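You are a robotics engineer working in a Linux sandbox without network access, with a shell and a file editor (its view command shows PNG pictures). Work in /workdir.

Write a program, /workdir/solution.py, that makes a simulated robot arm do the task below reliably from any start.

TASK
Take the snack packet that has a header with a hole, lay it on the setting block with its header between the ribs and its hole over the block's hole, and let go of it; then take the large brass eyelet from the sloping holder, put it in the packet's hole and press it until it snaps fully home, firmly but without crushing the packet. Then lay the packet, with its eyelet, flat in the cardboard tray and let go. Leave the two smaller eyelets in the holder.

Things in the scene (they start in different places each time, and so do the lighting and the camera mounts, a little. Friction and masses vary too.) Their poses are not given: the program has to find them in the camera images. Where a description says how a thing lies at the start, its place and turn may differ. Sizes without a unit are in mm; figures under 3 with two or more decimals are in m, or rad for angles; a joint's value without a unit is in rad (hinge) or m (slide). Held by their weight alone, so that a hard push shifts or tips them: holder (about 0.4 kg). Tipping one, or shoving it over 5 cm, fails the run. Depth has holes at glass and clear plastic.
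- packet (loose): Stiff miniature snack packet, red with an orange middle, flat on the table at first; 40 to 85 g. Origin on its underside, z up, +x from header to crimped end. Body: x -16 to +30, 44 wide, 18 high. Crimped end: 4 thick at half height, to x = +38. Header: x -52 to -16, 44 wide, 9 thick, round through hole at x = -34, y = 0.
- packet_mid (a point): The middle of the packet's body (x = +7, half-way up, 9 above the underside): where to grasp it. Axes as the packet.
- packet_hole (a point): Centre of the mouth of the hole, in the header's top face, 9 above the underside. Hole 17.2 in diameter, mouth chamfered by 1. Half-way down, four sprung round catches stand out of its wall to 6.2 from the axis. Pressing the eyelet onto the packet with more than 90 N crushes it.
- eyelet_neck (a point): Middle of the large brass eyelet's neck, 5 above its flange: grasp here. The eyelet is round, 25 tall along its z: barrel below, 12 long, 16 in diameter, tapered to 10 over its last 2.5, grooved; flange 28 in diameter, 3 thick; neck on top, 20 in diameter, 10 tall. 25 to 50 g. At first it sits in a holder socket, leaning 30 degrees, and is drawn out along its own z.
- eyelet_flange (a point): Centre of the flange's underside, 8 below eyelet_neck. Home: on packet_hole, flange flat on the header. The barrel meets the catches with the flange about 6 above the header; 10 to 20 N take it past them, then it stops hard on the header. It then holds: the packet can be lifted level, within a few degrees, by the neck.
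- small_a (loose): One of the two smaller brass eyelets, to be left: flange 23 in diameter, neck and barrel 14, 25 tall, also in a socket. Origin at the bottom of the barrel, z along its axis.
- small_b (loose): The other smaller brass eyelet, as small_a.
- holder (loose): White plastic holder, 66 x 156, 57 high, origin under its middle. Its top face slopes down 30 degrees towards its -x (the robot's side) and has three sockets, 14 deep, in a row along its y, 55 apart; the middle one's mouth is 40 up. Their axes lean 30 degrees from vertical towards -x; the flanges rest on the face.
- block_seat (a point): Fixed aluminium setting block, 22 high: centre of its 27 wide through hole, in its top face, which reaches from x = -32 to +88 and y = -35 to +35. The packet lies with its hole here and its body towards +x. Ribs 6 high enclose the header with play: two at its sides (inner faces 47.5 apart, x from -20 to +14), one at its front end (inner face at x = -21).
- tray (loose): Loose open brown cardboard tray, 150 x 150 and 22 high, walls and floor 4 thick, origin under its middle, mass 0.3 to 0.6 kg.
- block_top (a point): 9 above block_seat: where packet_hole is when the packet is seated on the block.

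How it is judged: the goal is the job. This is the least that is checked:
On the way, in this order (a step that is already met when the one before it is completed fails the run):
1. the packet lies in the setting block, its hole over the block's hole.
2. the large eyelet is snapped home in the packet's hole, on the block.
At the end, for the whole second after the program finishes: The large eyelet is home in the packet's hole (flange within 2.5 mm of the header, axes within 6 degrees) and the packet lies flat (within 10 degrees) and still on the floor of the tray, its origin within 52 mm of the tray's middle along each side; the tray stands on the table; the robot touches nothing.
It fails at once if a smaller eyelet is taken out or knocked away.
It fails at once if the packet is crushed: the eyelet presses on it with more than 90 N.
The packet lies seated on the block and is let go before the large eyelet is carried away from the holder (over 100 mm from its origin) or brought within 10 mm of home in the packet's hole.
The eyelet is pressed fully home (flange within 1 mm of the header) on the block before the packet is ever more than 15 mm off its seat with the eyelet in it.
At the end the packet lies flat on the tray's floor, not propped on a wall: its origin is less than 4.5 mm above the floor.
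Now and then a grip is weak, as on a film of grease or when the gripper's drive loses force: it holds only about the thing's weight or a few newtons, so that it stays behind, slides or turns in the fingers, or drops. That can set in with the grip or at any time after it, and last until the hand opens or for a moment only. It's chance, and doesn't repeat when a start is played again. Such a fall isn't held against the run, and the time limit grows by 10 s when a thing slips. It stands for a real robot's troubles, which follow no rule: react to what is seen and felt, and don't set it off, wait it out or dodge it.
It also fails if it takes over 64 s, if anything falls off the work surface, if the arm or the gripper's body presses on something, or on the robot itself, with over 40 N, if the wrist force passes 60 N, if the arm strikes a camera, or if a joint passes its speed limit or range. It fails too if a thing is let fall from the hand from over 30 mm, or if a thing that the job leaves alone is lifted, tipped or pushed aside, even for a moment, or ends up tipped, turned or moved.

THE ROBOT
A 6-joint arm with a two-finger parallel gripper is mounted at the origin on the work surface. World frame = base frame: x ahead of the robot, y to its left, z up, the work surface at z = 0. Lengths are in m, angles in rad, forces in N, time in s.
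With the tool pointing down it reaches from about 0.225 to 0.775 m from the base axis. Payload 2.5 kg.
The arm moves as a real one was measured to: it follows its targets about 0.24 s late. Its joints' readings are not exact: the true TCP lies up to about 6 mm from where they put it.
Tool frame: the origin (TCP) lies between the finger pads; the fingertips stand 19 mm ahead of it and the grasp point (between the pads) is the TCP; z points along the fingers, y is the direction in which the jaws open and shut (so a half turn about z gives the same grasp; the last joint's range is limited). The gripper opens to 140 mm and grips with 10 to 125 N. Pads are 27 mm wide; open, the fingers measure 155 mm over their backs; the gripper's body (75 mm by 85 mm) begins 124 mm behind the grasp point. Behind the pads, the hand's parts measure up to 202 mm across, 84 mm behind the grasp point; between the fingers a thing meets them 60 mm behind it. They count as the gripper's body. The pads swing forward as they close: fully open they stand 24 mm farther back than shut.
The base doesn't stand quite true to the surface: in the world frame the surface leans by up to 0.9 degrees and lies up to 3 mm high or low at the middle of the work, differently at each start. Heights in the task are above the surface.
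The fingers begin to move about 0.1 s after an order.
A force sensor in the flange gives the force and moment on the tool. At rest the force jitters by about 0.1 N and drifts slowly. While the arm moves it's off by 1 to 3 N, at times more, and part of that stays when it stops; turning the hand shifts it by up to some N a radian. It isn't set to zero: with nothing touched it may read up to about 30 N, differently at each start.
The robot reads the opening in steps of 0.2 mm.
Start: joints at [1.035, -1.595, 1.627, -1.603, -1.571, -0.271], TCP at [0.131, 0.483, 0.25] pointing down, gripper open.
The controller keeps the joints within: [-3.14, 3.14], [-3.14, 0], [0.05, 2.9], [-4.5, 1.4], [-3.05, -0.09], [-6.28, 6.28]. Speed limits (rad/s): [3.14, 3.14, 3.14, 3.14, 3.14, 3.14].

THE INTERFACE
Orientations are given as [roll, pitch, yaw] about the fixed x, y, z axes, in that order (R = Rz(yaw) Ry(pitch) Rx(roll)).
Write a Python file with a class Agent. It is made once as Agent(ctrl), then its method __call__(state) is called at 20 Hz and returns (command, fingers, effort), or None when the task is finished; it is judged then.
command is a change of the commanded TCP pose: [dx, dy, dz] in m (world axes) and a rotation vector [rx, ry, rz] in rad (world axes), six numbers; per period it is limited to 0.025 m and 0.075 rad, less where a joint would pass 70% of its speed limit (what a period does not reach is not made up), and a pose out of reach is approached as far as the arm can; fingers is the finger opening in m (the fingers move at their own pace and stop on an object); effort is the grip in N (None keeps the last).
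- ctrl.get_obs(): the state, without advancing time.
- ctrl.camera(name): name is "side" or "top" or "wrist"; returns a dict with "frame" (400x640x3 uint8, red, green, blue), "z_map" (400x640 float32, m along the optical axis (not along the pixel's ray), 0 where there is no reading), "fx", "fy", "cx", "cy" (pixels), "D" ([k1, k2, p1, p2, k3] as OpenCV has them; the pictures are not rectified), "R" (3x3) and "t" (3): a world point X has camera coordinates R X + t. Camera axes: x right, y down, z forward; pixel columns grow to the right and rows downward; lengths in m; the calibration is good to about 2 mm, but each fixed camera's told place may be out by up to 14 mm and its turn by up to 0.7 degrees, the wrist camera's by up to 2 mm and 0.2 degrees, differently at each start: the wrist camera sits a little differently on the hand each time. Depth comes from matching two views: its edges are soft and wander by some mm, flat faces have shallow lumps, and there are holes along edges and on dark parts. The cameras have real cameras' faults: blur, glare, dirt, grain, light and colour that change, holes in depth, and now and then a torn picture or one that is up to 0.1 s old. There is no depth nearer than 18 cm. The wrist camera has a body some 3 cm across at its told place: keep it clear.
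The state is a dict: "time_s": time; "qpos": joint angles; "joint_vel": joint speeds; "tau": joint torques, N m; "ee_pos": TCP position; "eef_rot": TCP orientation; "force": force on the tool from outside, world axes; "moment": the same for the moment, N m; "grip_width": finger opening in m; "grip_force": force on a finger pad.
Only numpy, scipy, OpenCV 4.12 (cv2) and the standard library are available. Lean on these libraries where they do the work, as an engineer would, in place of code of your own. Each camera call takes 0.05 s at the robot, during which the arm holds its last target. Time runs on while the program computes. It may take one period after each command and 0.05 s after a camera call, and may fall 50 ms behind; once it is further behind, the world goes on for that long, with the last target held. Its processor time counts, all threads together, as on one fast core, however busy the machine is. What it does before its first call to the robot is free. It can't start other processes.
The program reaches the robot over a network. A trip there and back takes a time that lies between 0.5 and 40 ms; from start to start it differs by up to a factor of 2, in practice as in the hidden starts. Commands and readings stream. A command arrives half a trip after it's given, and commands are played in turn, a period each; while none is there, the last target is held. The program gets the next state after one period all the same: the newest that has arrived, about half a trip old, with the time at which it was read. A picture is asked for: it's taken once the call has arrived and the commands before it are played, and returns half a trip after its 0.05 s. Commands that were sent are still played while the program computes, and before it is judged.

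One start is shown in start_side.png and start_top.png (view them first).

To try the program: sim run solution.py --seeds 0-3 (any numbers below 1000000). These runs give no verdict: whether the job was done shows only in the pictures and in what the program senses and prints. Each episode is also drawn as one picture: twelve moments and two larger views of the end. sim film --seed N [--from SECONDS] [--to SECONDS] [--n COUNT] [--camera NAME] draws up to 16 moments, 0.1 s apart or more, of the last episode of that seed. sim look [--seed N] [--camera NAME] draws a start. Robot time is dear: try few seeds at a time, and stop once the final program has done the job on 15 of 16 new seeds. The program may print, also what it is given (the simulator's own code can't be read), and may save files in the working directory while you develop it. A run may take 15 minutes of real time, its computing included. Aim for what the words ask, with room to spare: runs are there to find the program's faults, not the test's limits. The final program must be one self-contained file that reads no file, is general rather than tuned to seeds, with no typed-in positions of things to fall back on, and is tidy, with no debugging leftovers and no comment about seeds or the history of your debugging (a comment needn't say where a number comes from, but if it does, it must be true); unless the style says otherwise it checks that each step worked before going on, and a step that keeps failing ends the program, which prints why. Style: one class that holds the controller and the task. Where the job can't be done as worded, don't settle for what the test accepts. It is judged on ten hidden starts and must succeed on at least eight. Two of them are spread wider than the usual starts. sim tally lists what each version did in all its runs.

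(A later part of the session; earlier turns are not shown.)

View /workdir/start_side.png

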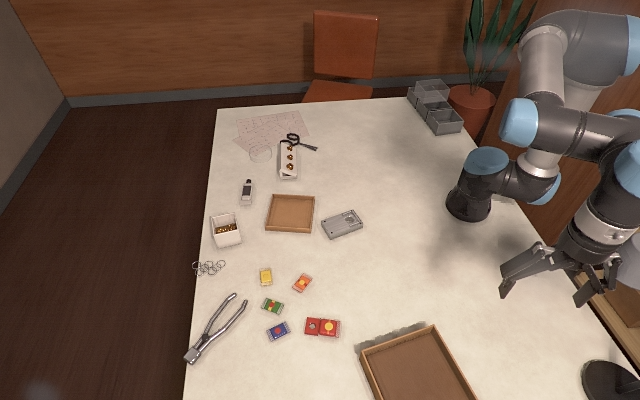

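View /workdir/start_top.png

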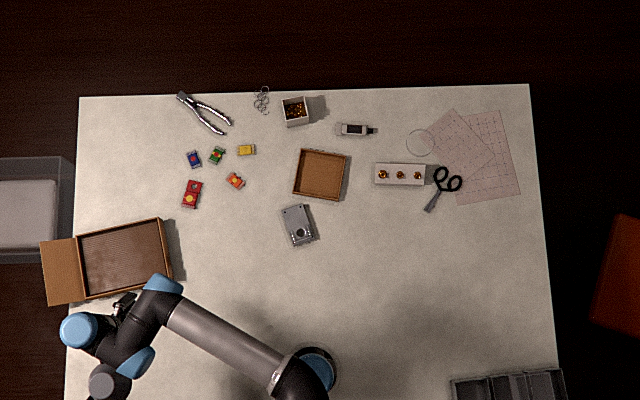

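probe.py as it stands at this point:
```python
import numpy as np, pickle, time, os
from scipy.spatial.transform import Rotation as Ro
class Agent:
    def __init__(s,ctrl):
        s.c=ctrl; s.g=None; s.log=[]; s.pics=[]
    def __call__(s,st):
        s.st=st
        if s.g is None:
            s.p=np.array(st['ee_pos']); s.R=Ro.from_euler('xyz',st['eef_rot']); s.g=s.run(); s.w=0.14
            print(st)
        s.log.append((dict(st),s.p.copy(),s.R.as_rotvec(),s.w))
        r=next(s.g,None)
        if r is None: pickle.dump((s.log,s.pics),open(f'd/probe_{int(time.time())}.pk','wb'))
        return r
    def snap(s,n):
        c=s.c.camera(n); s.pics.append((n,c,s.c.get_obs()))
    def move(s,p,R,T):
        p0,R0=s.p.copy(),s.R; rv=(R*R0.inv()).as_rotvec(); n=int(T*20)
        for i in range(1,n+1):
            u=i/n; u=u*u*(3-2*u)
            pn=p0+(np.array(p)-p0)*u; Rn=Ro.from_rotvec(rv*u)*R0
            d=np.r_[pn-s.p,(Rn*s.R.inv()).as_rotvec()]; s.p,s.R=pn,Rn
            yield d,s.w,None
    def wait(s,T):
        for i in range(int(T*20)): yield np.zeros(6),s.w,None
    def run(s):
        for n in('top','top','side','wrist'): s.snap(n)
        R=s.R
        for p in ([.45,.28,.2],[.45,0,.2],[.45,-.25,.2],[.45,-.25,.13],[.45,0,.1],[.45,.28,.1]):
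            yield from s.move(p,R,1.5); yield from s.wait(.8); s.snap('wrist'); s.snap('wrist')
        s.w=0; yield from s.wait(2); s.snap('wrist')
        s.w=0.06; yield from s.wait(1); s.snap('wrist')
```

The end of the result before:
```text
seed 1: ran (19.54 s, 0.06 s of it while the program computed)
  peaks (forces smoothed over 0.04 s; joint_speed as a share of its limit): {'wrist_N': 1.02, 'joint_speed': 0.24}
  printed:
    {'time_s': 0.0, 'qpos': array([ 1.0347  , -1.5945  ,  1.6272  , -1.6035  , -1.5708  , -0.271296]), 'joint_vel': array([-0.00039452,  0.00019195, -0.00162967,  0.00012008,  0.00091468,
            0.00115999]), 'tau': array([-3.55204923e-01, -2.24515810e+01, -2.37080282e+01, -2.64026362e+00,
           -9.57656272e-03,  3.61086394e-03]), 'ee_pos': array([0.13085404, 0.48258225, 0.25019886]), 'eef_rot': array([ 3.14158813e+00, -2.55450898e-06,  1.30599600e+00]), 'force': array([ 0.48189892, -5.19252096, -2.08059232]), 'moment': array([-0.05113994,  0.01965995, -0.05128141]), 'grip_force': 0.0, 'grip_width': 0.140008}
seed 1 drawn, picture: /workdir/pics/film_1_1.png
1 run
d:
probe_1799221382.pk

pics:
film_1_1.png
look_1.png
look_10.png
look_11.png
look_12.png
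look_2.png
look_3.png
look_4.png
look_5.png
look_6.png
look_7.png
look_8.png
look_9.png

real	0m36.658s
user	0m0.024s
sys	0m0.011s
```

```bash
cd /workdir; cat > v.py <<'E'
import pickle,glob,numpy as np,cv2
from scipy.spatial.transform import Rotation as Ro
np.set_printoptions(precision=4,suppress=True,linewidth=200)
log,pics=pickle.load(open(sorted(glob.glob('d/probe*'))[0],'rb'))
out=[]
for i,(n,c,st) in enumerate(pics):
    R=np.array(c['R']);t=np.array(c['t']);C=-R.T@t
    Rt=Ro.from_euler('xyz',st['eef_rot']).as_matrix()
    print(n,st['time_s'],C,c['fx'],c['fy'],c['cx'],c['cy'],c['D'],st['grip_width'])
    if n=='wrist': print(Rt.T@(C-st['ee_pos']),(Rt.T@R.T).ravel())
    else: print(R.ravel())
    v,u=np.mgrid[:400,:640]
    K=np.array([[c['fx'],0,c['cx']],[0,c['fy'],c['cy']],[0,0,1]])
    x=cv2.undistortPoints(np.stack([u,v],-1).reshape(-1,1,2).astype(float),K,np.array(c['D'])).reshape(400,640,2)
    P=(np.dstack([x,np.ones((400,640))])*c['z_map'][...,None]-t)@R
    h=cv2.applyColorMap(np.clip((P[...,2]+.01)/.07*255,0,255).astype('u1'),cv2.COLORMAP_TURBO);h[c['z_map']==0]=0
    out.append(np.hstack([c['frame'][...,::-1],h]))
cv2.imwrite('m0.png',np.vstack([out[i] for i in (0,4,6,8)]))
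cv2.imwrite('m1.png',np.vstack([out[i] for i in (10,12,14,16)]))
for st,p,r,w in log[:50:2]: print(st['time_s'],p,st['ee_pos']-p,st['force'])
for st,p,r,w in log[-62:]: print(st['time_s'],w,st['grip_width'],st['grip_force'],st['ee_pos']-p)
E
python3 v.py
```

View /workdir/m0.png

View /workdir/m1.png

```text
top 0.0667 [ 0.1078 -0.0066  1.9071] 608.2 608.2 311.5 208.0 [0.0151 0.     0.     0.     0.    ] 0.140008
[-0.0318 -0.9994 -0.0137 -0.9776  0.0339 -0.2075  0.2079  0.0068 -0.9781]
top 0.1417 [ 0.1078 -0.0066  1.9071] 608.2 608.2 311.5 208.0 [0.0151 0.     0.     0.     0.    ] 0.140008
[-0.0318 -0.9994 -0.0137 -0.9776  0.0339 -0.2075  0.2079  0.0068 -0.9781]
side 0.2083 [0.6388 0.7734 0.8869] 360.09444444444443 359.6388888888889 323.3777777777778 199.73888888888888 [-0.0562  0.0644  0.0006  0.0008 -0.0208] 0.140008
[-0.9864  0.1641 -0.      0.1183  0.7112 -0.6929 -0.1137 -0.6835 -0.721 ]
wrist 0.2833 [0.1667 0.5429 0.4559] 352.44444444444446 352.44444444444446 319.16666666666663 194.38888888888889 [0.0232 0.     0.     0.     0.    ] 0.140008
[ 0.0676  0.0188 -0.2057] [ 0.0009 -0.9797 -0.2003  1.      0.0008  0.0005 -0.0003 -0.2003  0.9797]
wrist 2.6667 [0.4858 0.3404 0.4057] 352.44444444444446 352.44444444444446 319.16666666666663 194.38888888888889 [0.0232 0.     0.     0.     0.    ] 0.140008
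[ 0.0676  0.0188 -0.2057] [ 0.0009 -0.9797 -0.2003  1.      0.0008  0.0004 -0.0003 -0.2003  0.9797]
wrist 2.7417 [0.4858 0.3403 0.4057] 352.44444444444446 352.44444444444446 319.16666666666663 194.38888888888889 [0.0232 0.     0.     0.     0.    ] 0.140008
[ 0.0676  0.0188 -0.2057] [ 0.0009 -0.9797 -0.2003  1.      0.0008  0.0005 -0.0003 -0.2003  0.9797]
wrist 5.1167 [0.4858 0.0604 0.4057] 352.44444444444446 352.44444444444446 319.16666666666663 194.38888888888889 [0.0232 0.     0.     0.     0.    ] 0.140008
[ 0.0676  0.0188 -0.2057] [ 0.0009 -0.9797 -0.2003  1.      0.0008  0.0004 -0.0003 -0.2003  0.9797]
wrist 5.1917 [0.4858 0.0604 0.4057] 352.44444444444446 352.44444444444446 319.16666666666663 194.38888888888889 [0.0232 0.     0.     0.     0.    ] 0.140008
[ 0.0676  0.0188 -0.2057] [ 0.0009 -0.9797 -0.2003  1.      0.0008  0.0005 -0.0003 -0.2003  0.9797]
wrist 7.575 [ 0.4858 -0.1896  0.4057] 352.44444444444446 352.44444444444446 319.16666666666663 194.38888888888889 [0.0232 0.     0.     0.     0.    ] 0.140008
[ 0.0676  0.0188 -0.2057] [ 0.0009 -0.9797 -0.2004  1.      0.0008  0.0005 -0.0003 -0.2004  0.9797]
wrist 7.65 [ 0.4858 -0.1897  0.4057] 352.44444444444446 352.44444444444446 319.16666666666663 194.38888888888889 [0.0232 0.     0.     0.     0.    ] 0.140008
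[ 0.0676  0.0188 -0.2057] [ 0.0009 -0.9797 -0.2004  1.      0.0008  0.0005 -0.0003 -0.2004  0.9797]
wrist 10.025 [ 0.4858 -0.1897  0.3357] 352.44444444444446 352.44444444444446 319.16666666666663 194.38888888888889 [0.0232 0.     0.     0.     0.    ] 0.140008
[ 0.0676  0.0188 -0.2057] [ 0.0009 -0.9797 -0.2003  1.      0.0008  0.0004 -0.0003 -0.2003  0.9797]
wrist 10.1 [ 0.4858 -0.1897  0.3357] 352.44444444444446 352.44444444444446 319.16666666666663 194.38888888888889 [0.0232 0.     0.     0.     0.    ] 0.140008
[ 0.0676  0.0188 -0.2057] [ 0.0009 -0.9797 -0.2004  1.      0.0008  0.0005 -0.0003 -0.2004  0.9797]
wrist 12.4833 [0.4858 0.0603 0.3057] 352.44444444444446 352.44444444444446 319.16666666666663 194.38888888888889 [0.0232 0.     0.     0.     0.    ] 0.140008
[ 0.0676  0.0188 -0.2057] [ 0.0009 -0.9797 -0.2003  1.      0.0008  0.0004 -0.0003 -0.2003  0.9797]
wrist 12.5583 [0.4858 0.0603 0.3057] 352.44444444444446 352.44444444444446 319.16666666666663 194.38888888888889 [0.0232 0.     0.     0.     0.    ] 0.140008
[ 0.0676  0.0188 -0.2057] [ 0.0009 -0.9797 -0.2003  1.      0.0008  0.0005 -0.0003 -0.2003  0.9797]
wrist 14.9333 [0.4858 0.3403 0.3057] 352.44444444444446 352.44444444444446 319.16666666666663 194.38888888888889 [0.0232 0.     0.     0.     0.    ] 0.140008
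[ 0.0676  0.0188 -0.2057] [ 0.0009 -0.9797 -0.2003  1.      0.0008  0.0005 -0.0003 -0.2003  0.9797]
wrist 15.0083 [0.4858 0.3403 0.3057] 352.44444444444446 352.44444444444446 319.16666666666663 194.38888888888889 [0.0232 0.     0.     0.     0.    ] 0.140008
[ 0.0676  0.0188 -0.2057] [ 0.0009 -0.9797 -0.2003  1.      0.0008  0.0005 -0.0003 -0.2003  0.9797]
wrist 17.0917 [0.4858 0.3403 0.3057] 352.44444444444446 352.44444444444446 319.16666666666663 194.38888888888889 [0.0232 0.     0.     0.     0.    ] 0.0
[ 0.0676  0.0188 -0.2057] [ 0.0009 -0.9797 -0.2003  1.      0.0008  0.0005 -0.0003 -0.2003  0.9797]
wrist 18.175 [0.4858 0.3403 0.3057] 352.44444444444446 352.44444444444446 319.16666666666663 194.38888888888889 [0.0232 0.     0.     0.     0.    ] 0.060028000000000005
[ 0.0676  0.0188 -0.2057] [ 0.0009 -0.9797 -0.2003  1.      0.0008  0.0004 -0.0003 -0.2003  0.9797]
0.0 [0.1309 0.4826 0.2502] [0. 0. 0.] [ 0.4819 -5.1925 -2.0806]
0.3833 [0.1349 0.48   0.2496] [-0.004   0.0026  0.0006] [ 0.5047 -5.0242 -2.3299]
0.4833 [0.1464 0.4727 0.2478] [-0.0148  0.0094  0.0023] [ 0.5028 -4.2435 -1.8112]
0.5833 [0.164  0.4615 0.245 ] [-0.0287  0.0183  0.0045] [ 0.1591 -3.5132 -2.1287]
0.6833 [0.1868 0.447  0.2414] [-0.0428  0.0274  0.0068] [-0.3324 -3.552  -2.7896]
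0.7833 [0.2136 0.4301 0.2372] [-0.0553  0.0357  0.0088] [-0.5681 -3.5095 -2.3979]
0.8833 [0.2432 0.4113 0.2325] [-0.0654  0.0426  0.0104] [-0.5463 -3.8016 -2.3133]
0.9833 [0.2745 0.3914 0.2276] [-0.0728  0.0479  0.0117] [ 0.1934 -4.595  -1.8036]
1.0833 [0.3064 0.3712 0.2226] [-0.0775  0.0515  0.0124] [-0.5636 -4.3518 -1.0931]
1.1833 [0.3377 0.3513 0.2177] [-0.0793  0.0531  0.0128] [-1.0209 -4.3624 -2.3892]
1.2833 [0.3673 0.3325 0.213 ] [-0.0783  0.0529  0.0126] [ 0.6938 -3.9284 -1.3539]
1.3833 [0.394  0.3155 0.2088] [-0.0745  0.0505  0.012 ] [ 1.8465 -3.691  -1.2755]
1.4833 [0.4168 0.3011 0.2052] [-0.0677  0.0461  0.011 ] [ 1.2912 -4.6445 -1.0003]
1.5833 [0.4345 0.2898 0.2024] [-0.0581  0.0397  0.0094] [ 0.5162 -3.9243 -3.2841]
1.6833 [0.4459 0.2826 0.2006] [-0.0455  0.0312  0.0074] [ 0.3521 -5.0151 -2.4463]
1.7833 [0.45 0.28 0.2 ] [-0.0299  0.0206  0.0049] [ 0.4746 -4.5501 -1.8442]
1.8833 [0.45 0.28 0.2 ] [-0.0158  0.0111  0.0026] [ 1.139  -4.6295 -1.0351]
1.9833 [0.45 0.28 0.2 ] [-0.0076  0.0053  0.0012] [ 0.8943 -5.0227 -1.6026]
2.0833 [0.45 0.28 0.2 ] [-0.0035  0.0024  0.0005] [ 0.8969 -4.2984 -2.9107]
2.1833 [0.45 0.28 0.2 ] [-0.0016  0.0011  0.0002] [-0.0684 -4.455  -3.2341]
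2.2833 [0.45 0.28 0.2 ] [-0.0007  0.0005  0.0001] [ 0.7341 -4.1399 -2.2749]
2.3833 [0.45 0.28 0.2 ] [-0.0003  0.0002  0.    ] [ 0.5102 -4.0256 -2.6742]
2.4833 [0.45 0.28 0.2 ] [-0.0001  0.0001  0.    ] [ 0.0292 -3.5646 -2.84  ]
2.5833 [0.45 0.28 0.2 ] [-0.0001  0.      0.    ] [-0.1075 -3.7453 -2.3996]
2.8417 [0.45   0.2764 0.2   ] [-0.      0.0036 -0.    ] [-0.1151 -3.5133 -2.618 ]
14.8083 0.14 0.140008 0.0 [ 0.     -0.0001 -0.    ]
14.8583 0.14 0.140008 0.0 [ 0.     -0.0001  0.    ]
15.0583 0 0.140008 0.0 [-0. -0. -0.]
15.1083 0 0.140008 0.0 [ 0. -0. -0.]
15.1583 0 0.13588 0.0 [ 0. -0.  0.]
15.2083 0 0.12384 0.0 [0. 0. 0.]
15.2583 0 0.111456 0.0 [-0. -0. -0.]
15.3083 0 0.0989 0.0 [-0. -0. -0.]
15.3583 0 0.086344 0.0 [-0. -0. -0.]
15.4083 0 0.07396 0.0 [-0. -0. -0.]
15.4583 0 0.061404 0.0 [-0. -0. -0.]
15.5083 0 0.048848 0.0 [-0.  0. -0.]
15.5583 0 0.036464 0.0 [-0. -0. -0.]
15.6083 0 0.023908000000000002 0.0 [-0.  0. -0.]
15.6583 0 0.011352000000000001 0.0 [-0. -0. -0.]
15.7083 0 0.001032 0.0 [-0. -0. -0.]
15.7583 0 0.0 0.0 [0. 0. 0.]
15.8083 0 0.0 0.0 [0. 0. 0.]
15.8583 0 0.0 0.0 [-0. -0. -0.]
15.9083 0 0.0 0.0 [-0. -0. -0.]
15.9583 0 0.0 0.0 [-0.  0. -0.]
16.0083 0 0.0 0.0 [-0. -0. -0.]
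16.0583 0 0.0 0.0 [0. 0. 0.]
16.1083 0 0.0 0.0 [-0. -0. -0.]
16.1583 0 0.0 0.0 [-0. -0. -0.]
16.2083 0 0.0 0.0 [-0. -0. -0.]
16.2583 0 0.0 0.0 [-0. -0. -0.]
16.3083 0 0.0 0.0 [-0. -0. -0.]
16.3583 0 0.0 0.0 [0. 0. 0.]
16.4083 0 0.0 0.0 [0. 0. 0.]
16.4583 0 0.0 0.0 [-0. -0. -0.]
16.5083 0 0.0 0.0 [-0. -0. -0.]
16.5583 0 0.0 0.0 [0. 0. 0.]
16.6083 0 0.0 0.0 [-0. -0. -0.]
16.6583 0 0.0 0.0 [-0. -0. -0.]
16.7083 0 0.0 0.0 [-0. -0. -0.]
16.7583 0 0.0 0.0 [ 0.  0. -0.]
16.8083 0 0.0 0.0 [-0. -0. -0.]
16.8583 0 0.0 0.0 [-0. -0. -0.]
16.9083 0 0.0 0.0 [-0. -0. -0.]
16.9583 0 0.0 0.0 [-0. -0. -0.]
17.0083 0 0.0 0.0 [-0. -0. -0.]
17.1417 0.06 0.0 0.0 [-0. -0. -0.]
17.1917 0.06 0.0 0.0 [-0. -0. -0.]
17.2417 0.06 0.004128 0.0 [-0. -0. -0.]
17.2917 0.06 0.016168000000000002 0.0 [0. 0. 0.]
17.3417 0.06 0.028552 0.0 [-0. -0. -0.]
17.3917 0.06 0.041108 0.0 [0. 0. 0.]
17.4417 0.06 0.053664 0.0 [-0. -0. -0.]
17.4917 0.06 0.059684 0.0 [0. 0. 0.]
17.5417 0.06 0.060028000000000005 0.0 [-0. -0. -0.]
17.5917 0.06 0.060028000000000005 0.0 [-0. -0. -0.]
17.6417 0.06 0.060028000000000005 0.0 [-0. -0. -0.]
17.6917 0.06 0.060028000000000005 0.0 [-0. -0. -0.]
17.7417 0.06 0.060028000000000005 0.0 [-0. -0. -0.]
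17.7917 0.06 0.060028000000000005 0.0 [-0. -0. -0.]
17.8417 0.06 0.060028000000000005 0.0 [-0. -0. -0.]
17.8917 0.06 0.060028000000000005 0.0 [-0. -0. -0.]
17.9417 0.06 0.060028000000000005 0.0 [-0.  0. -0.]
17.9917 0.06 0.060028000000000005 0.0 [-0. -0. -0.]
18.0417 0.06 0.060028000000000005 0.0 [-0. -0. -0.]
18.0917 0.06 0.060028000000000005 0.0 [0. 0. 0.]
```

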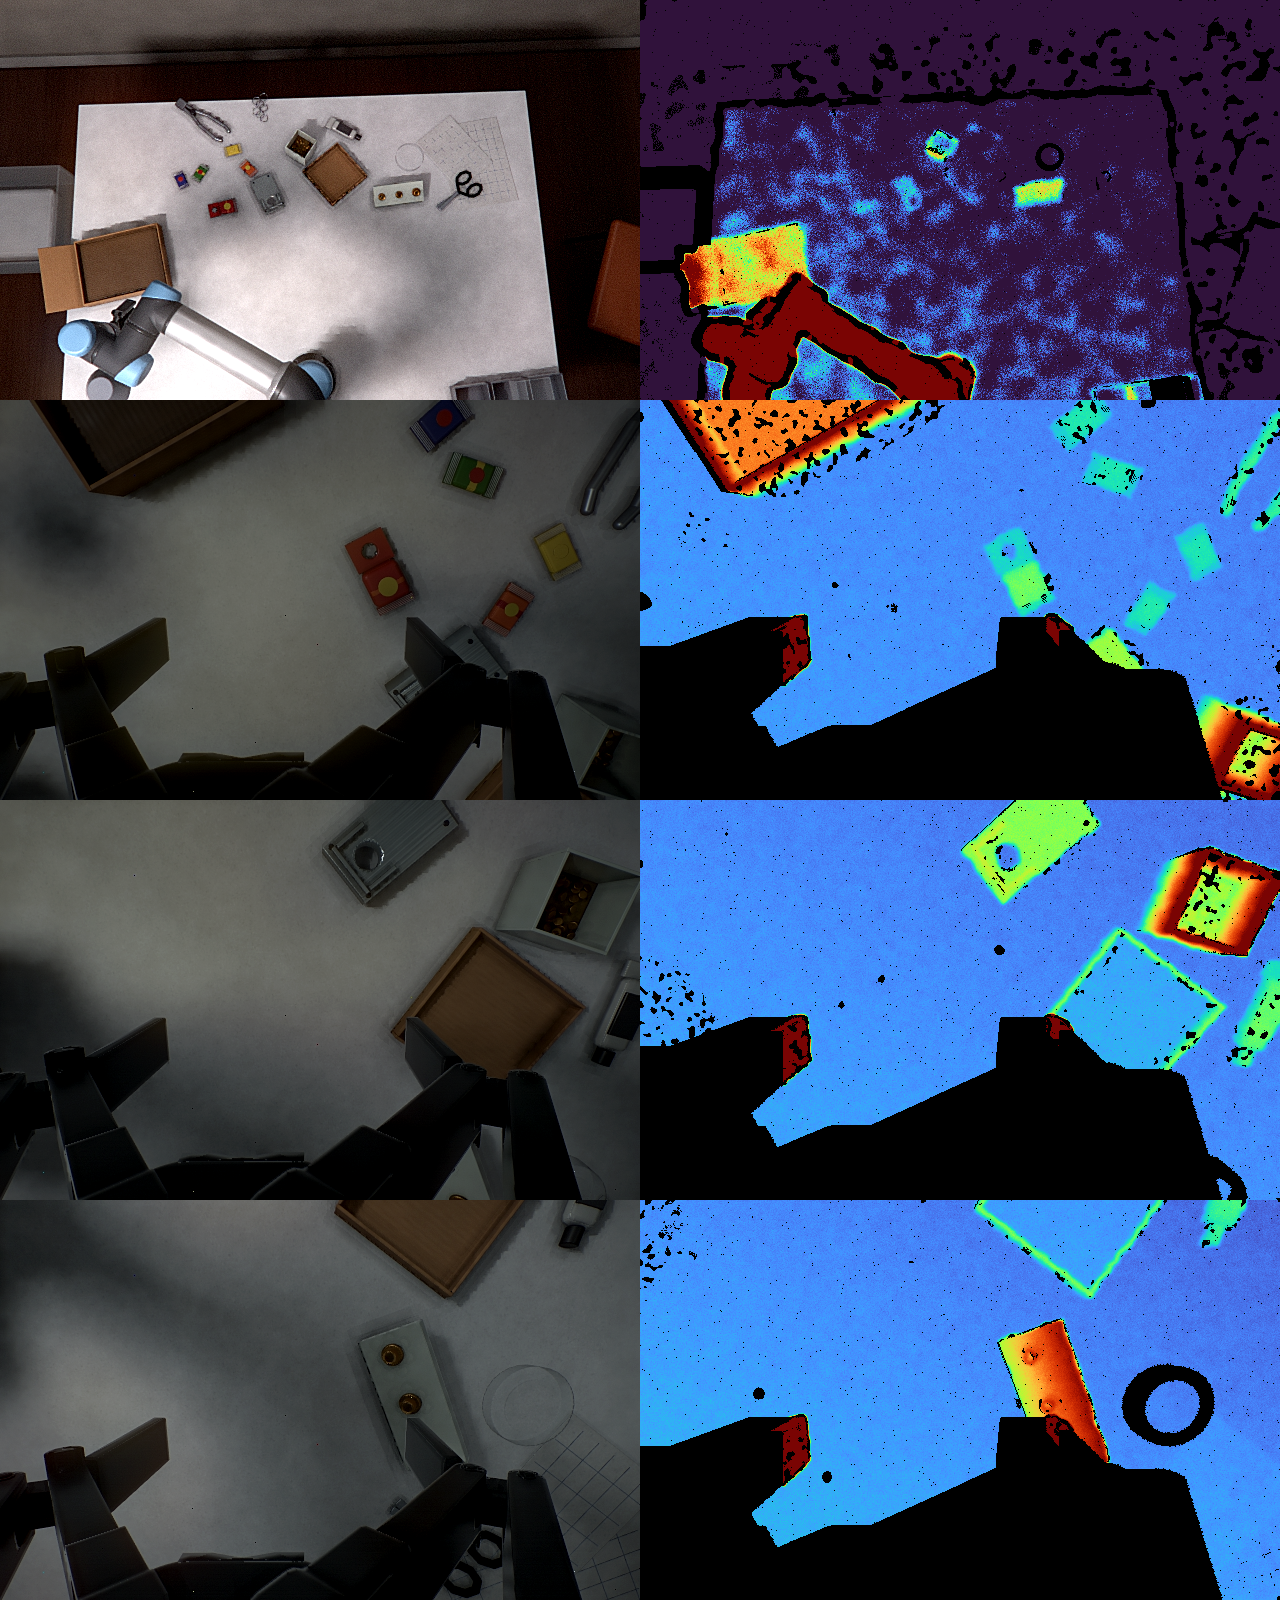

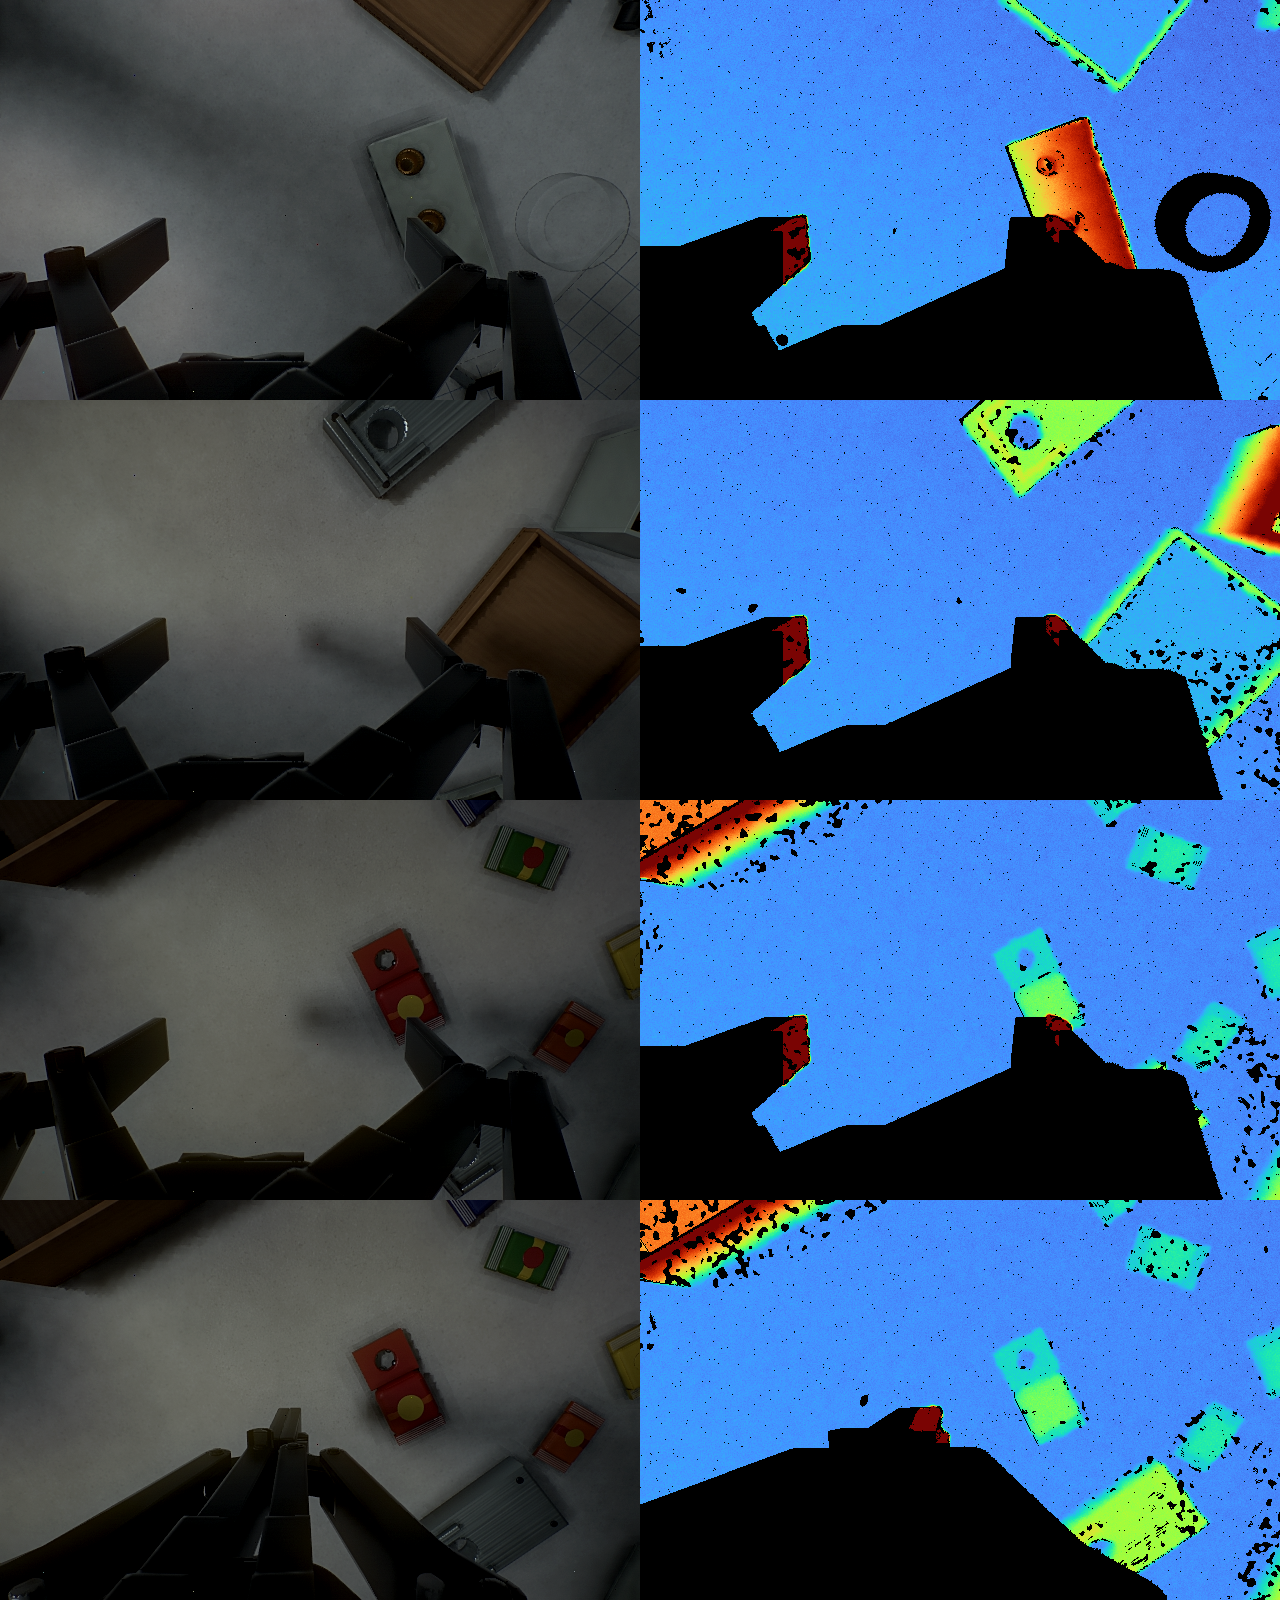

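```bash
cd /workdir; cat > id.py <<'E'
import pickle,glob,numpy as np
from scipy.optimize import least_squares
from scipy.signal import lsim,lti
log,pics=pickle.load(open(sorted(glob.glob('d/probe*'))[0],'rb'))
L=log[50:90]
t=np.array([l[0]['time_s'] for l in L]);c=np.array([l[1][1] for l in L]);y=np.array([l[0]['ee_pos'][1] for l in L])
L=log[46:92]
t=np.array([l[0]['time_s'] for l in L]);c=np.array([l[1][1] for l in L]);y=np.array([l[0]['ee_pos'][1] for l in L])
t[0]=t[1]-.05
T=np.arange(0,2.4,.002)
def m(p):
    u=np.interp(T-p[0],t-t[0],c-c[0]); return np.interp(t-t[0],T,lsim(lti([1],np.polymul([p[1],1],[p[2],1])),u,T)[1])+c[0]-y
r=least_squares(m,[.05,.12,.04]);print(r.x,np.abs(r.fun).max())
E
python3 id.py
python3 - <<'E'
s=open('/workdir/probe.py').read()
s=s[:s.index("    def run(s)")]+'''    def run(s):
        s.snap('top')
        yield from s.move([.55,0,.39],Ro.from_euler('xyz',[np.pi,0,np.pi]),2.6); yield from s.wait(.6); s.snap('wrist')
'''
open('/workdir/probe2.py','w').write(s.replace("probe_{int(time.time())}","sv_{time.time_ns()}").replace("print(st)","pass"))
E
sim run probe2.py --seeds 4-11; ls d
```

```text
[0.07557401 0.12693272 0.05798288] 9.534788674193592e-05
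seed 4: ran (4.66 s)
  peaks (forces smoothed over 0.04 s; joint_speed as a share of its limit): {'wrist_N': 0.68, 'joint_speed': 0.6}
seed 5: ran (4.63 s)
  peaks (forces smoothed over 0.04 s; joint_speed as a share of its limit): {'wrist_N': 0.67, 'joint_speed': 0.6}
seed 6: ran (4.64 s)
  peaks (forces smoothed over 0.04 s; joint_speed as a share of its limit): {'wrist_N': 0.67, 'joint_speed': 0.6}
seed 7: ran (4.64 s)
  peaks (forces smoothed over 0.04 s; joint_speed as a share of its limit): {'wrist_N': 0.68, 'joint_speed': 0.6}
seed 8: ran (4.63 s)
  peaks (forces smoothed over 0.04 s; joint_speed as a share of its limit): {'wrist_N': 0.68, 'joint_speed': 0.6}
seed 9: ran (4.66 s)
  peaks (forces smoothed over 0.04 s; joint_speed as a share of its limit): {'wrist_N': 0.67, 'joint_speed': 0.6}
seed 10: ran (4.64 s)
  peaks (forces smoothed over 0.04 s; joint_speed as a share of its limit): {'wrist_N': 0.67, 'joint_speed': 0.6}
seed 11: ran (4.66 s)
  peaks (forces smoothed over 0.04 s; joint_speed as a share of its limit): {'wrist_N': 0.68, 'joint_speed': 0.6}
seed 4 drawn, picture: /workdir/pics/film_9_4.png
seed 5 drawn, picture: /workdir/pics/film_9_5.png
seed 6 drawn, picture: /workdir/pics/film_9_6.png
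seed 7 drawn, picture: /workdir/pics/film_9_7.png
seed 8 drawn, picture: /workdir/pics/film_9_8.png
seed 9 drawn, picture: /workdir/pics/film_9_9.png
seed 10 drawn, picture: /workdir/pics/film_9_10.png
seed 11 drawn, picture: /workdir/pics/film_9_11.png
8 run
probe_1799221382.pk
sv_1799221514880000853.pk
sv_1799221515143861992.pk
sv_1799221515356949314.pk
sv_1799221515702627681.pk
sv_1799221523782426461.pk
sv_1799221524127856958.pk
sv_1799221524179269374.pk
sv_1799221525077857927.pk
```

```bash
cd /workdir; cat > v2.py <<'E'
import pickle,glob,numpy as np,cv2
from scipy.spatial.transform import Rotation as Ro
np.set_printoptions(precision=4,suppress=True,linewidth=200)
out=[]
for f in sorted(glob.glob('d/sv*')):
    log,pics=pickle.load(open(f,'rb'));n,c,st=pics[-1]
    R=np.array(c['R']);t=np.array(c['t']);C=-R.T@t
    Rt=Ro.from_euler('xyz',st['eef_rot']).as_matrix()
    print(c['fx'],c['cx'],c['cy'],c['D'],Rt.T@(C-st['ee_pos']),(Rt.T@R.T)[:,2],st['qpos'])
    v,u=np.mgrid[:400,:640]
    K=np.array([[c['fx'],0,c['cx']],[0,c['fy'],c['cy']],[0,0,1]])
    x=cv2.undistortPoints(np.stack([u,v],-1).reshape(-1,1,2).astype(float),K,np.array(c['D'])).reshape(400,640,2)
    P=(np.dstack([x,np.ones((400,640))])*c['z_map'][...,None]-t)@R
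    h=cv2.applyColorMap(np.clip((P[...,2]+.01)/.07*255,0,255).astype('u1'),cv2.COLORMAP_TURBO);h[c['z_map']==0]=0
    out.append(np.hstack([c['frame'][...,::-1],h]))
cv2.imwrite('m0.png',np.vstack(out[:4]))
cv2.imwrite('m1.png',np.vstack(out[4:]))
E
python3 v2.py
```

View /workdir/m0.png

View /workdir/m1.png

```text
352.44444444444446 319.16666666666663 194.38888888888889 [0.0232 0.     0.     0.     0.    ] [ 0.0676  0.0189 -0.2056] [-0.2003  0.0004  0.9797] [-0.246  -1.4193  1.0766 -1.2281 -1.5708 -3.3872]
352.44444444444446 319.16666666666663 194.38888888888889 [0.0232 0.     0.     0.     0.    ] [ 0.0676  0.0188 -0.2056] [-0.2004  0.0004  0.9797] [-0.246  -1.4193  1.0767 -1.2281 -1.5708 -3.3872]
352.44444444444446 319.16666666666663 194.38888888888889 [0.0232 0.     0.     0.     0.    ] [ 0.0676  0.0189 -0.2056] [-0.2003  0.0004  0.9797] [-0.246  -1.4193  1.0766 -1.2281 -1.5708 -3.3872]
352.44444444444446 319.16666666666663 194.38888888888889 [0.0232 0.     0.     0.     0.    ] [ 0.0676  0.0189 -0.2056] [-0.2003  0.0004  0.9797] [-0.246  -1.4193  1.0766 -1.2281 -1.5708 -3.3872]
352.44444444444446 319.16666666666663 194.38888888888889 [0.0232 0.     0.     0.     0.    ] [ 0.0676  0.0189 -0.2056] [-0.2003  0.0004  0.9797] [-0.246  -1.4193  1.0766 -1.2281 -1.5708 -3.3872]
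352.44444444444446 319.16666666666663 194.38888888888889 [0.0232 0.     0.     0.     0.    ] [ 0.0676  0.0188 -0.2056] [-0.2003  0.0004  0.9797] [-0.246  -1.4193  1.0767 -1.2282 -1.5708 -3.3872]
352.44444444444446 319.16666666666663 194.38888888888889 [0.0232 0.     0.     0.     0.    ] [ 0.0676  0.0188 -0.2056] [-0.2003  0.0004  0.9797] [-0.246  -1.4193  1.0766 -1.2281 -1.5708 -3.3872]
352.44444444444446 319.16666666666663 194.38888888888889 [0.0232 0.     0.     0.     0.    ] [ 0.0676  0.0189 -0.2056] [-0.2003  0.0004  0.9797] [-0.246  -1.4193  1.0766 -1.2281 -1.5708 -3.3872]
```

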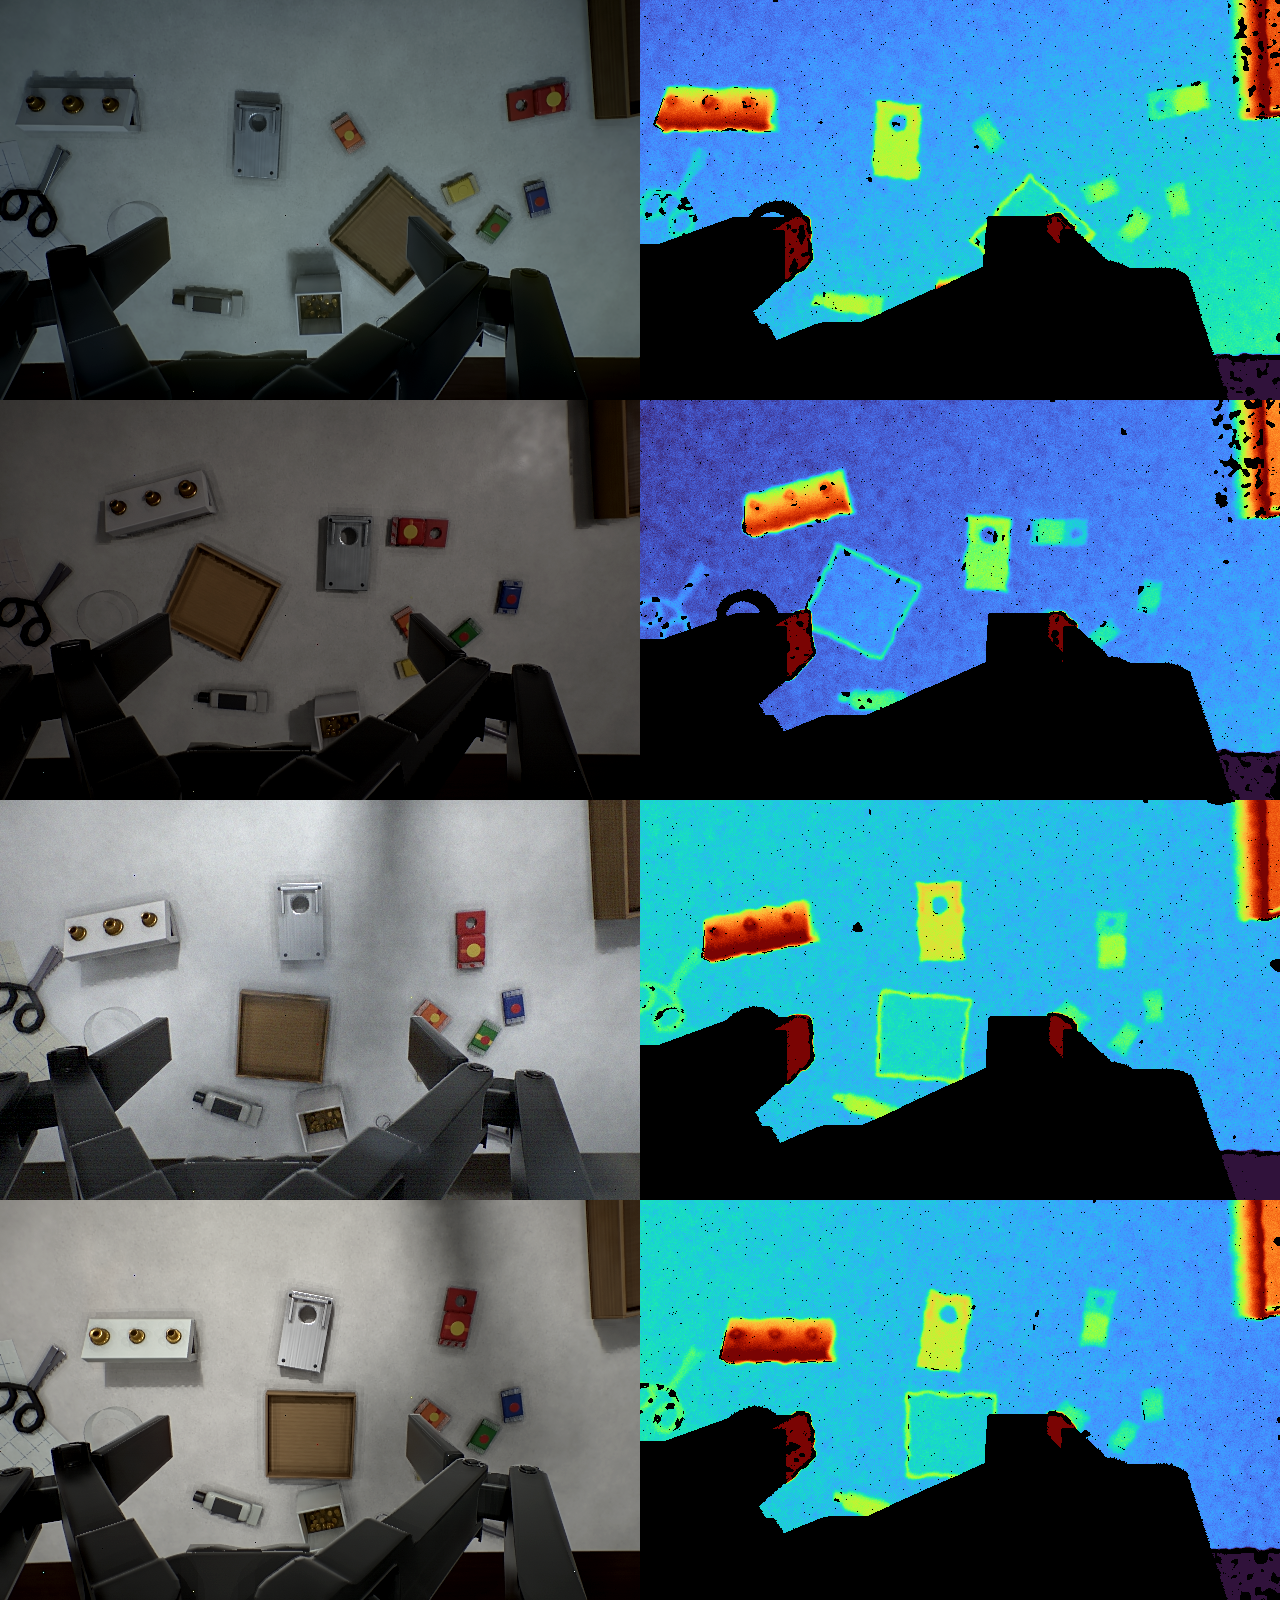

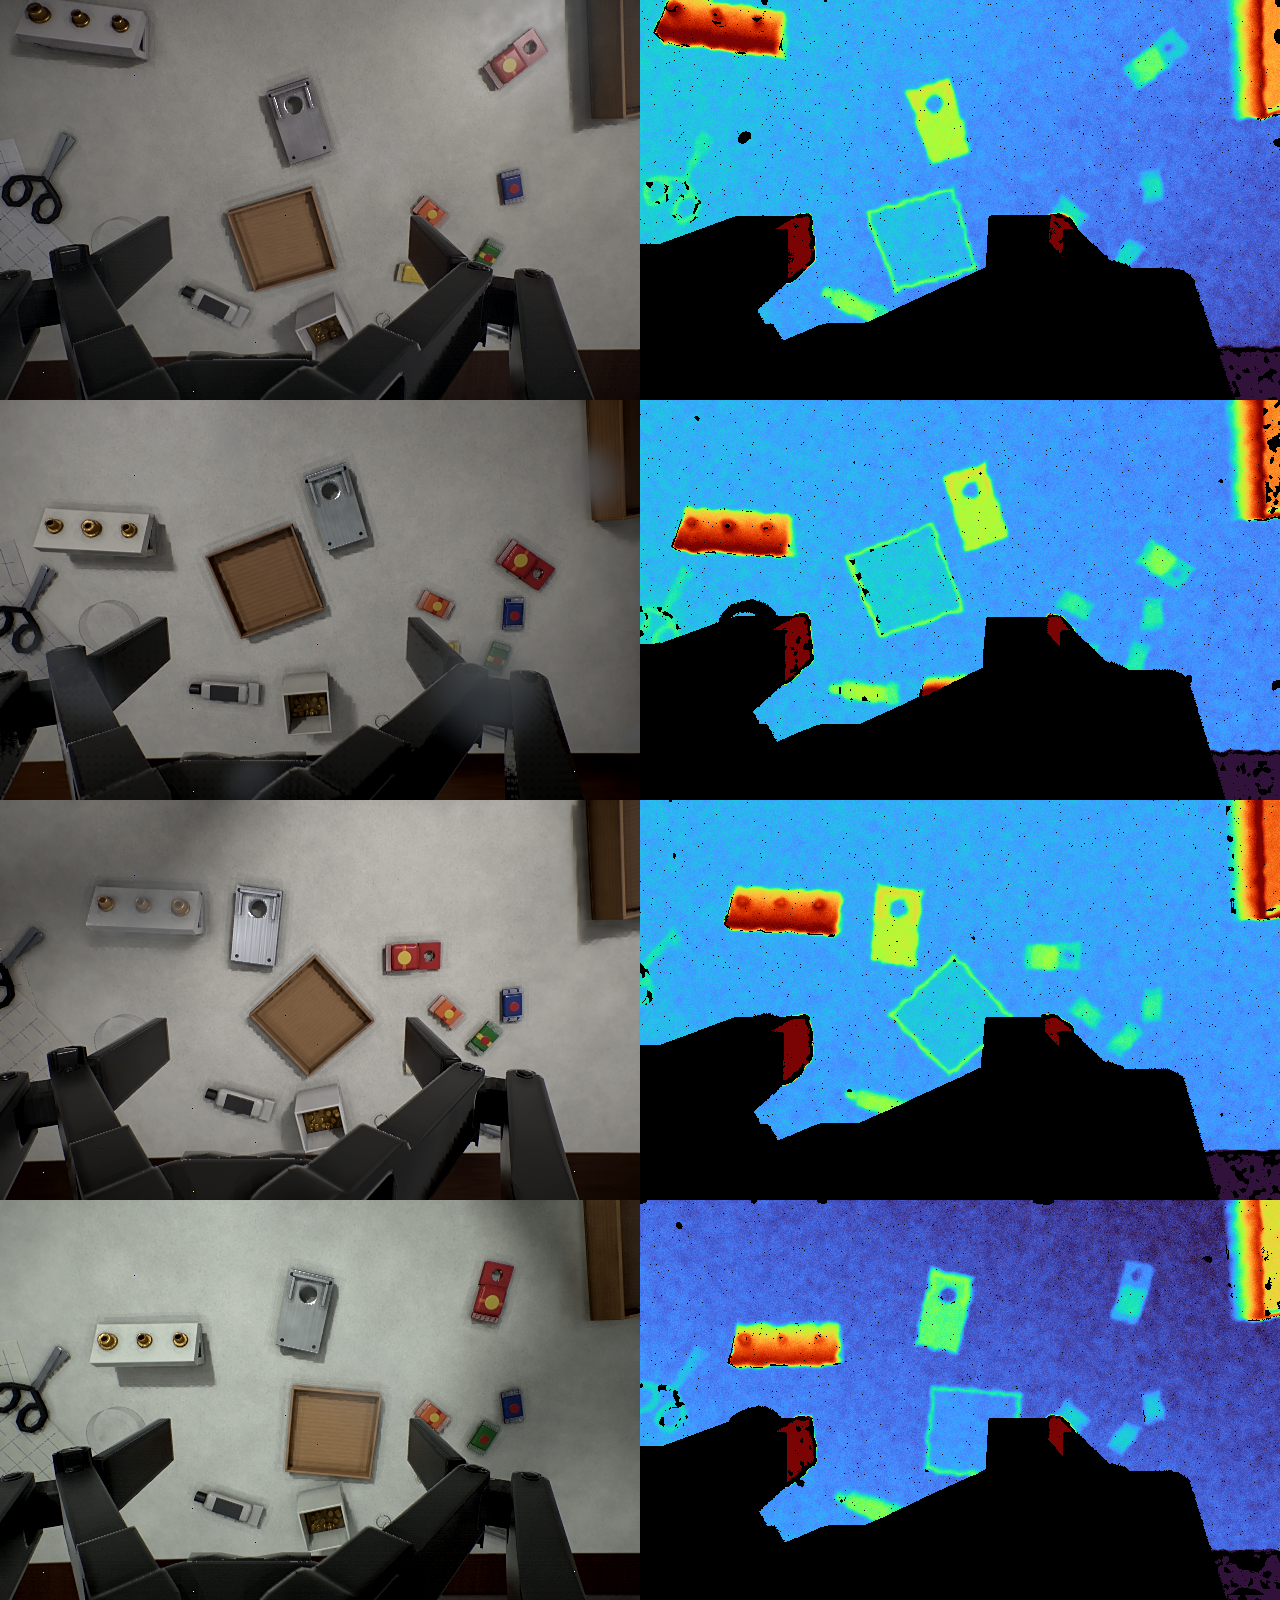

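```bash
cd /workdir; cat > base.py <<'E'
from types import SimpleNamespace
import cv2
import numpy as np
from scipy.spatial.transform import Rotation
MM=1e-3
PERIOD=.05
cv2.setNumThreads(1)
def shape(name,x,y):
    box=lambda x0,x1,w:(x>x0)&(x<x1)&(abs(y)<w/2)
    if name=='packet': return 9*(box(-52,-16,44)&(np.hypot(x+34,y)>8))+18*box(-16,30,44)+11*box(30,38,44)
    if name=='block': return 22*(box(-32,88,70)&(np.hypot(x,y)>13.5))
    if name=='holder': return box(-33,33,156)*(40+x*np.tan(np.pi/6))
    if name=='tray': return 22*box(-75,75,150)-18*box(-71,71,142)
def view(c):
    K=np.array([[c['fx'],0,c['cx']],[0,c['fy'],c['cy']],[0,0,1]])
    v,u=np.mgrid[:400,:640]
    x=cv2.undistortPoints(np.stack([u,v],-1).reshape(-1,1,2).astype('f4'),K,np.array(c['D'])).reshape(400,640,2)
    R=np.array(c['R']);t=np.array(c['t'])
    P=(np.dstack([x,np.ones((400,640))])*c['z_map'][...,None]-t)@R
    ok=c['z_map']>0
    q=P[::5,::5][ok[::5,::5]]; q=q[abs(q[:,2])<.03]
    A=np.c_[q[:,:2],np.ones(len(q))]; co=np.array([0,0,np.median(q[:,2])])
    for tol in(10,6,4,2.5,2):
        k=abs(A@co-q[:,2])<tol*MM; co=np.linalg.lstsq(A[k],q[k,2],rcond=None)[0]
    h=P[...,2]-P[...,:2]@co[:2]-co[2]
    return SimpleNamespace(P=P,ok=ok,h=h,plane=co,K=K,R=R,t=t,D=np.array(c['D']),rgb=c['frame'],sd=(A@co-q[:,2])[k].std())
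def match(v,name):
    cell=4
    k=v.ok&(v.h>-.02)&(v.h<.12)
    ij=np.round((v.P[k][:,:2]/MM-[150,-650])/cell).astype(int); sh=(190,325)
    m=(ij>=0).all(1)&(ij<sh).all(1); idx=ij[m,0]*sh[1]+ij[m,1]
    n=np.bincount(idx,minlength=sh[0]*sh[1]).reshape(sh); H=np.bincount(idx,v.h[k][m]/MM,sh[0]*sh[1]).reshape(sh)/np.maximum(n,1)
    V=n>0
    r=30; x,y=np.mgrid[-r*cell:r*cell+1,-r*cell:r*cell+1]
    T0=shape(name,x,y).astype('f4'); W0=cv2.dilate((T0>0).astype('f4'),np.ones((21,21)))
    T0=cv2.GaussianBlur(T0,(0,0),3)
    H=np.clip(H,0,T0.max()+5)
    I=np.dstack([V*H*H,V*H,V]).astype('f4'); I=cv2.copyMakeBorder(I,r,r,r,r,0)
    res=[]
    for a in range(0,90 if name=='tray' else 360,10):
        M=cv2.getRotationMatrix2D((r*cell,r*cell),a,1)/cell
        T,W=[cv2.warpAffine(z,M,(2*r+1,2*r+1)) for z in(T0,W0)]
        E=(W*T*T).sum();lam=.4
        c=cv2.matchTemplate(I,np.dstack([W,-2*W*T,(1-lam)*W*T*T]),cv2.TM_CCORR)/E+lam
        res.append(c)
    res=np.array(res); a,i,j=np.unravel_index(res.argmin(),res.shape)
    best=res.min(); flip=res[(a+18)%len(res)][max(i-20,0):i+20,max(j-20,0):j+20].min()
    res[:,max(i-15,0):i+15,max(j-15,0):j+15]=9
    return np.array([(150+i*cell)*MM,(-650+j*cell)*MM,np.radians(a*10)]),best,res.min(),flip
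if __name__=='__main__':
    import glob,pickle,time
    np.set_printoptions(precision=4,suppress=True)
    for f in sorted(glob.glob('d/sv*')):
        v=view(pickle.load(open(f,'rb'))[1][-1][1]); print(v.plane,v.sd,v.plane@[.5,0,1])
        for n in('packet','block','holder','tray'):
            t=time.time();r=match(v,n);print('  ',n,r[0],np.array(r[1:]),round(time.time()-t,2))
E
python3 base.py
```

```text
[ 0.0149  0.0076 -0.002 ] 0.0009500204501819518 0.005431137156476459
   packet [0.45   0.374  1.7453] [0.0435 0.2664 0.1126] 0.48
   block [ 0.482  -0.078   6.1087] [0.062  0.1944 0.1824] 0.46
   holder [ 0.462 -0.354  0.   ] [0.0485 0.1413 0.1815] 0.46
   tray [0.67   0.142  0.8727] [0.3574 0.3866 0.3574] 0.13
[ 0.0058  0.0075 -0.0035] 0.0009622635976253682 -0.0006266527749842436
   packet [0.498  0.174  4.7124] [0.0228 0.2772 0.1319] 0.46
   block [0.502 0.066 0.   ] [0.0415 0.1684 0.1684] 0.45
   holder [ 0.454  -0.234   0.1745] [0.082  0.1361 0.1898] 0.46
   tray [ 0.618  -0.15    1.0472] [0.3367 0.3808 0.3367] 0.12
[-0.0029 -0.0042  0.0098] 0.0009577570155753891 0.008348233471575671
   packet [0.518 0.266 0.   ] [0.0365 0.2275 0.1216] 0.45
   block [ 0.454 -0.01   0.   ] [0.0378 0.1845 0.156 ] 0.47
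   holder [ 0.494  -0.294   0.1745] [0.035  0.1263 0.1829] 0.47
   tray [ 0.674  -0.046   1.3963] [0.3572 0.3828 0.3572] 0.13
[-0.0009 -0.0089  0.0077] 0.0009605943439324101 0.007252758595271072
   packet [0.482  0.238  6.1087] [0.0417 0.2081 0.1271] 0.46
   block [ 0.47   -0.002   6.1087] [0.04   0.1847 0.1532] 0.45
   holder [ 0.51  -0.262  0.   ] [0.0394 0.1157 0.1601] 0.46
   tray [0.674 0.002 0.   ] [0.2634 0.3898 0.2634] 0.13
[-0.0053 -0.0104  0.0067] 0.0009636933396133162 0.004044281706823369
   packet [0.39   0.318  5.4105] [0.0378 0.267  0.1175] 0.46
   block [ 0.454  -0.022   0.3491] [0.0402 0.2168 0.1709] 0.46
   holder [ 0.346  -0.322   6.1087] [0.0767 0.1313 0.1946] 0.46
   tray [ 0.682  -0.046   0.3491] [0.35   0.3999 0.35  ] 0.13
[ 0.0018 -0.0051  0.0041] 0.000974770448386577 0.005002943100795572
   packet [0.55   0.354  4.1888] [0.0337 0.2925 0.1166] 0.46
   block [0.434  0.034  0.3491] [0.0453 0.2559 0.144 ] 0.47
   holder [ 0.498 -0.33   0.   ] [0.068  0.1496 0.1744] 0.46
   tray [ 0.582  -0.07    0.3491] [0.2013 0.3845 0.2013] 0.13
[-0.0037 -0.0016  0.0072] 0.0009566756927022193 0.005363389940641193
   packet [0.538  0.166  4.7124] [0.0209 0.2024 0.1083] 0.46
   block [ 0.462  -0.078   6.1087] [0.0507 0.2408 0.1855] 0.46
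   holder [ 0.466 -0.25   0.   ] [0.0572 0.1128 0.169 ] 0.46
   tray [0.642  0.006  0.6981] [0.241  0.3933 0.241 ] 0.13
[ 0.013  -0.0075 -0.0088] 0.0009638343840438792 -0.002285795423701667
   packet [0.442  0.298  6.1087] [0.0347 0.2449 0.1178] 0.45
   block [ 0.438  -0.002   6.1087] [0.0466 0.2042 0.1574] 0.46
   holder [ 0.518 -0.254  0.   ] [0.0524 0.1328 0.1671] 0.45
   tray [0.67   0.038  1.3963] [0.3717 0.3969 0.3717] 0.13
```

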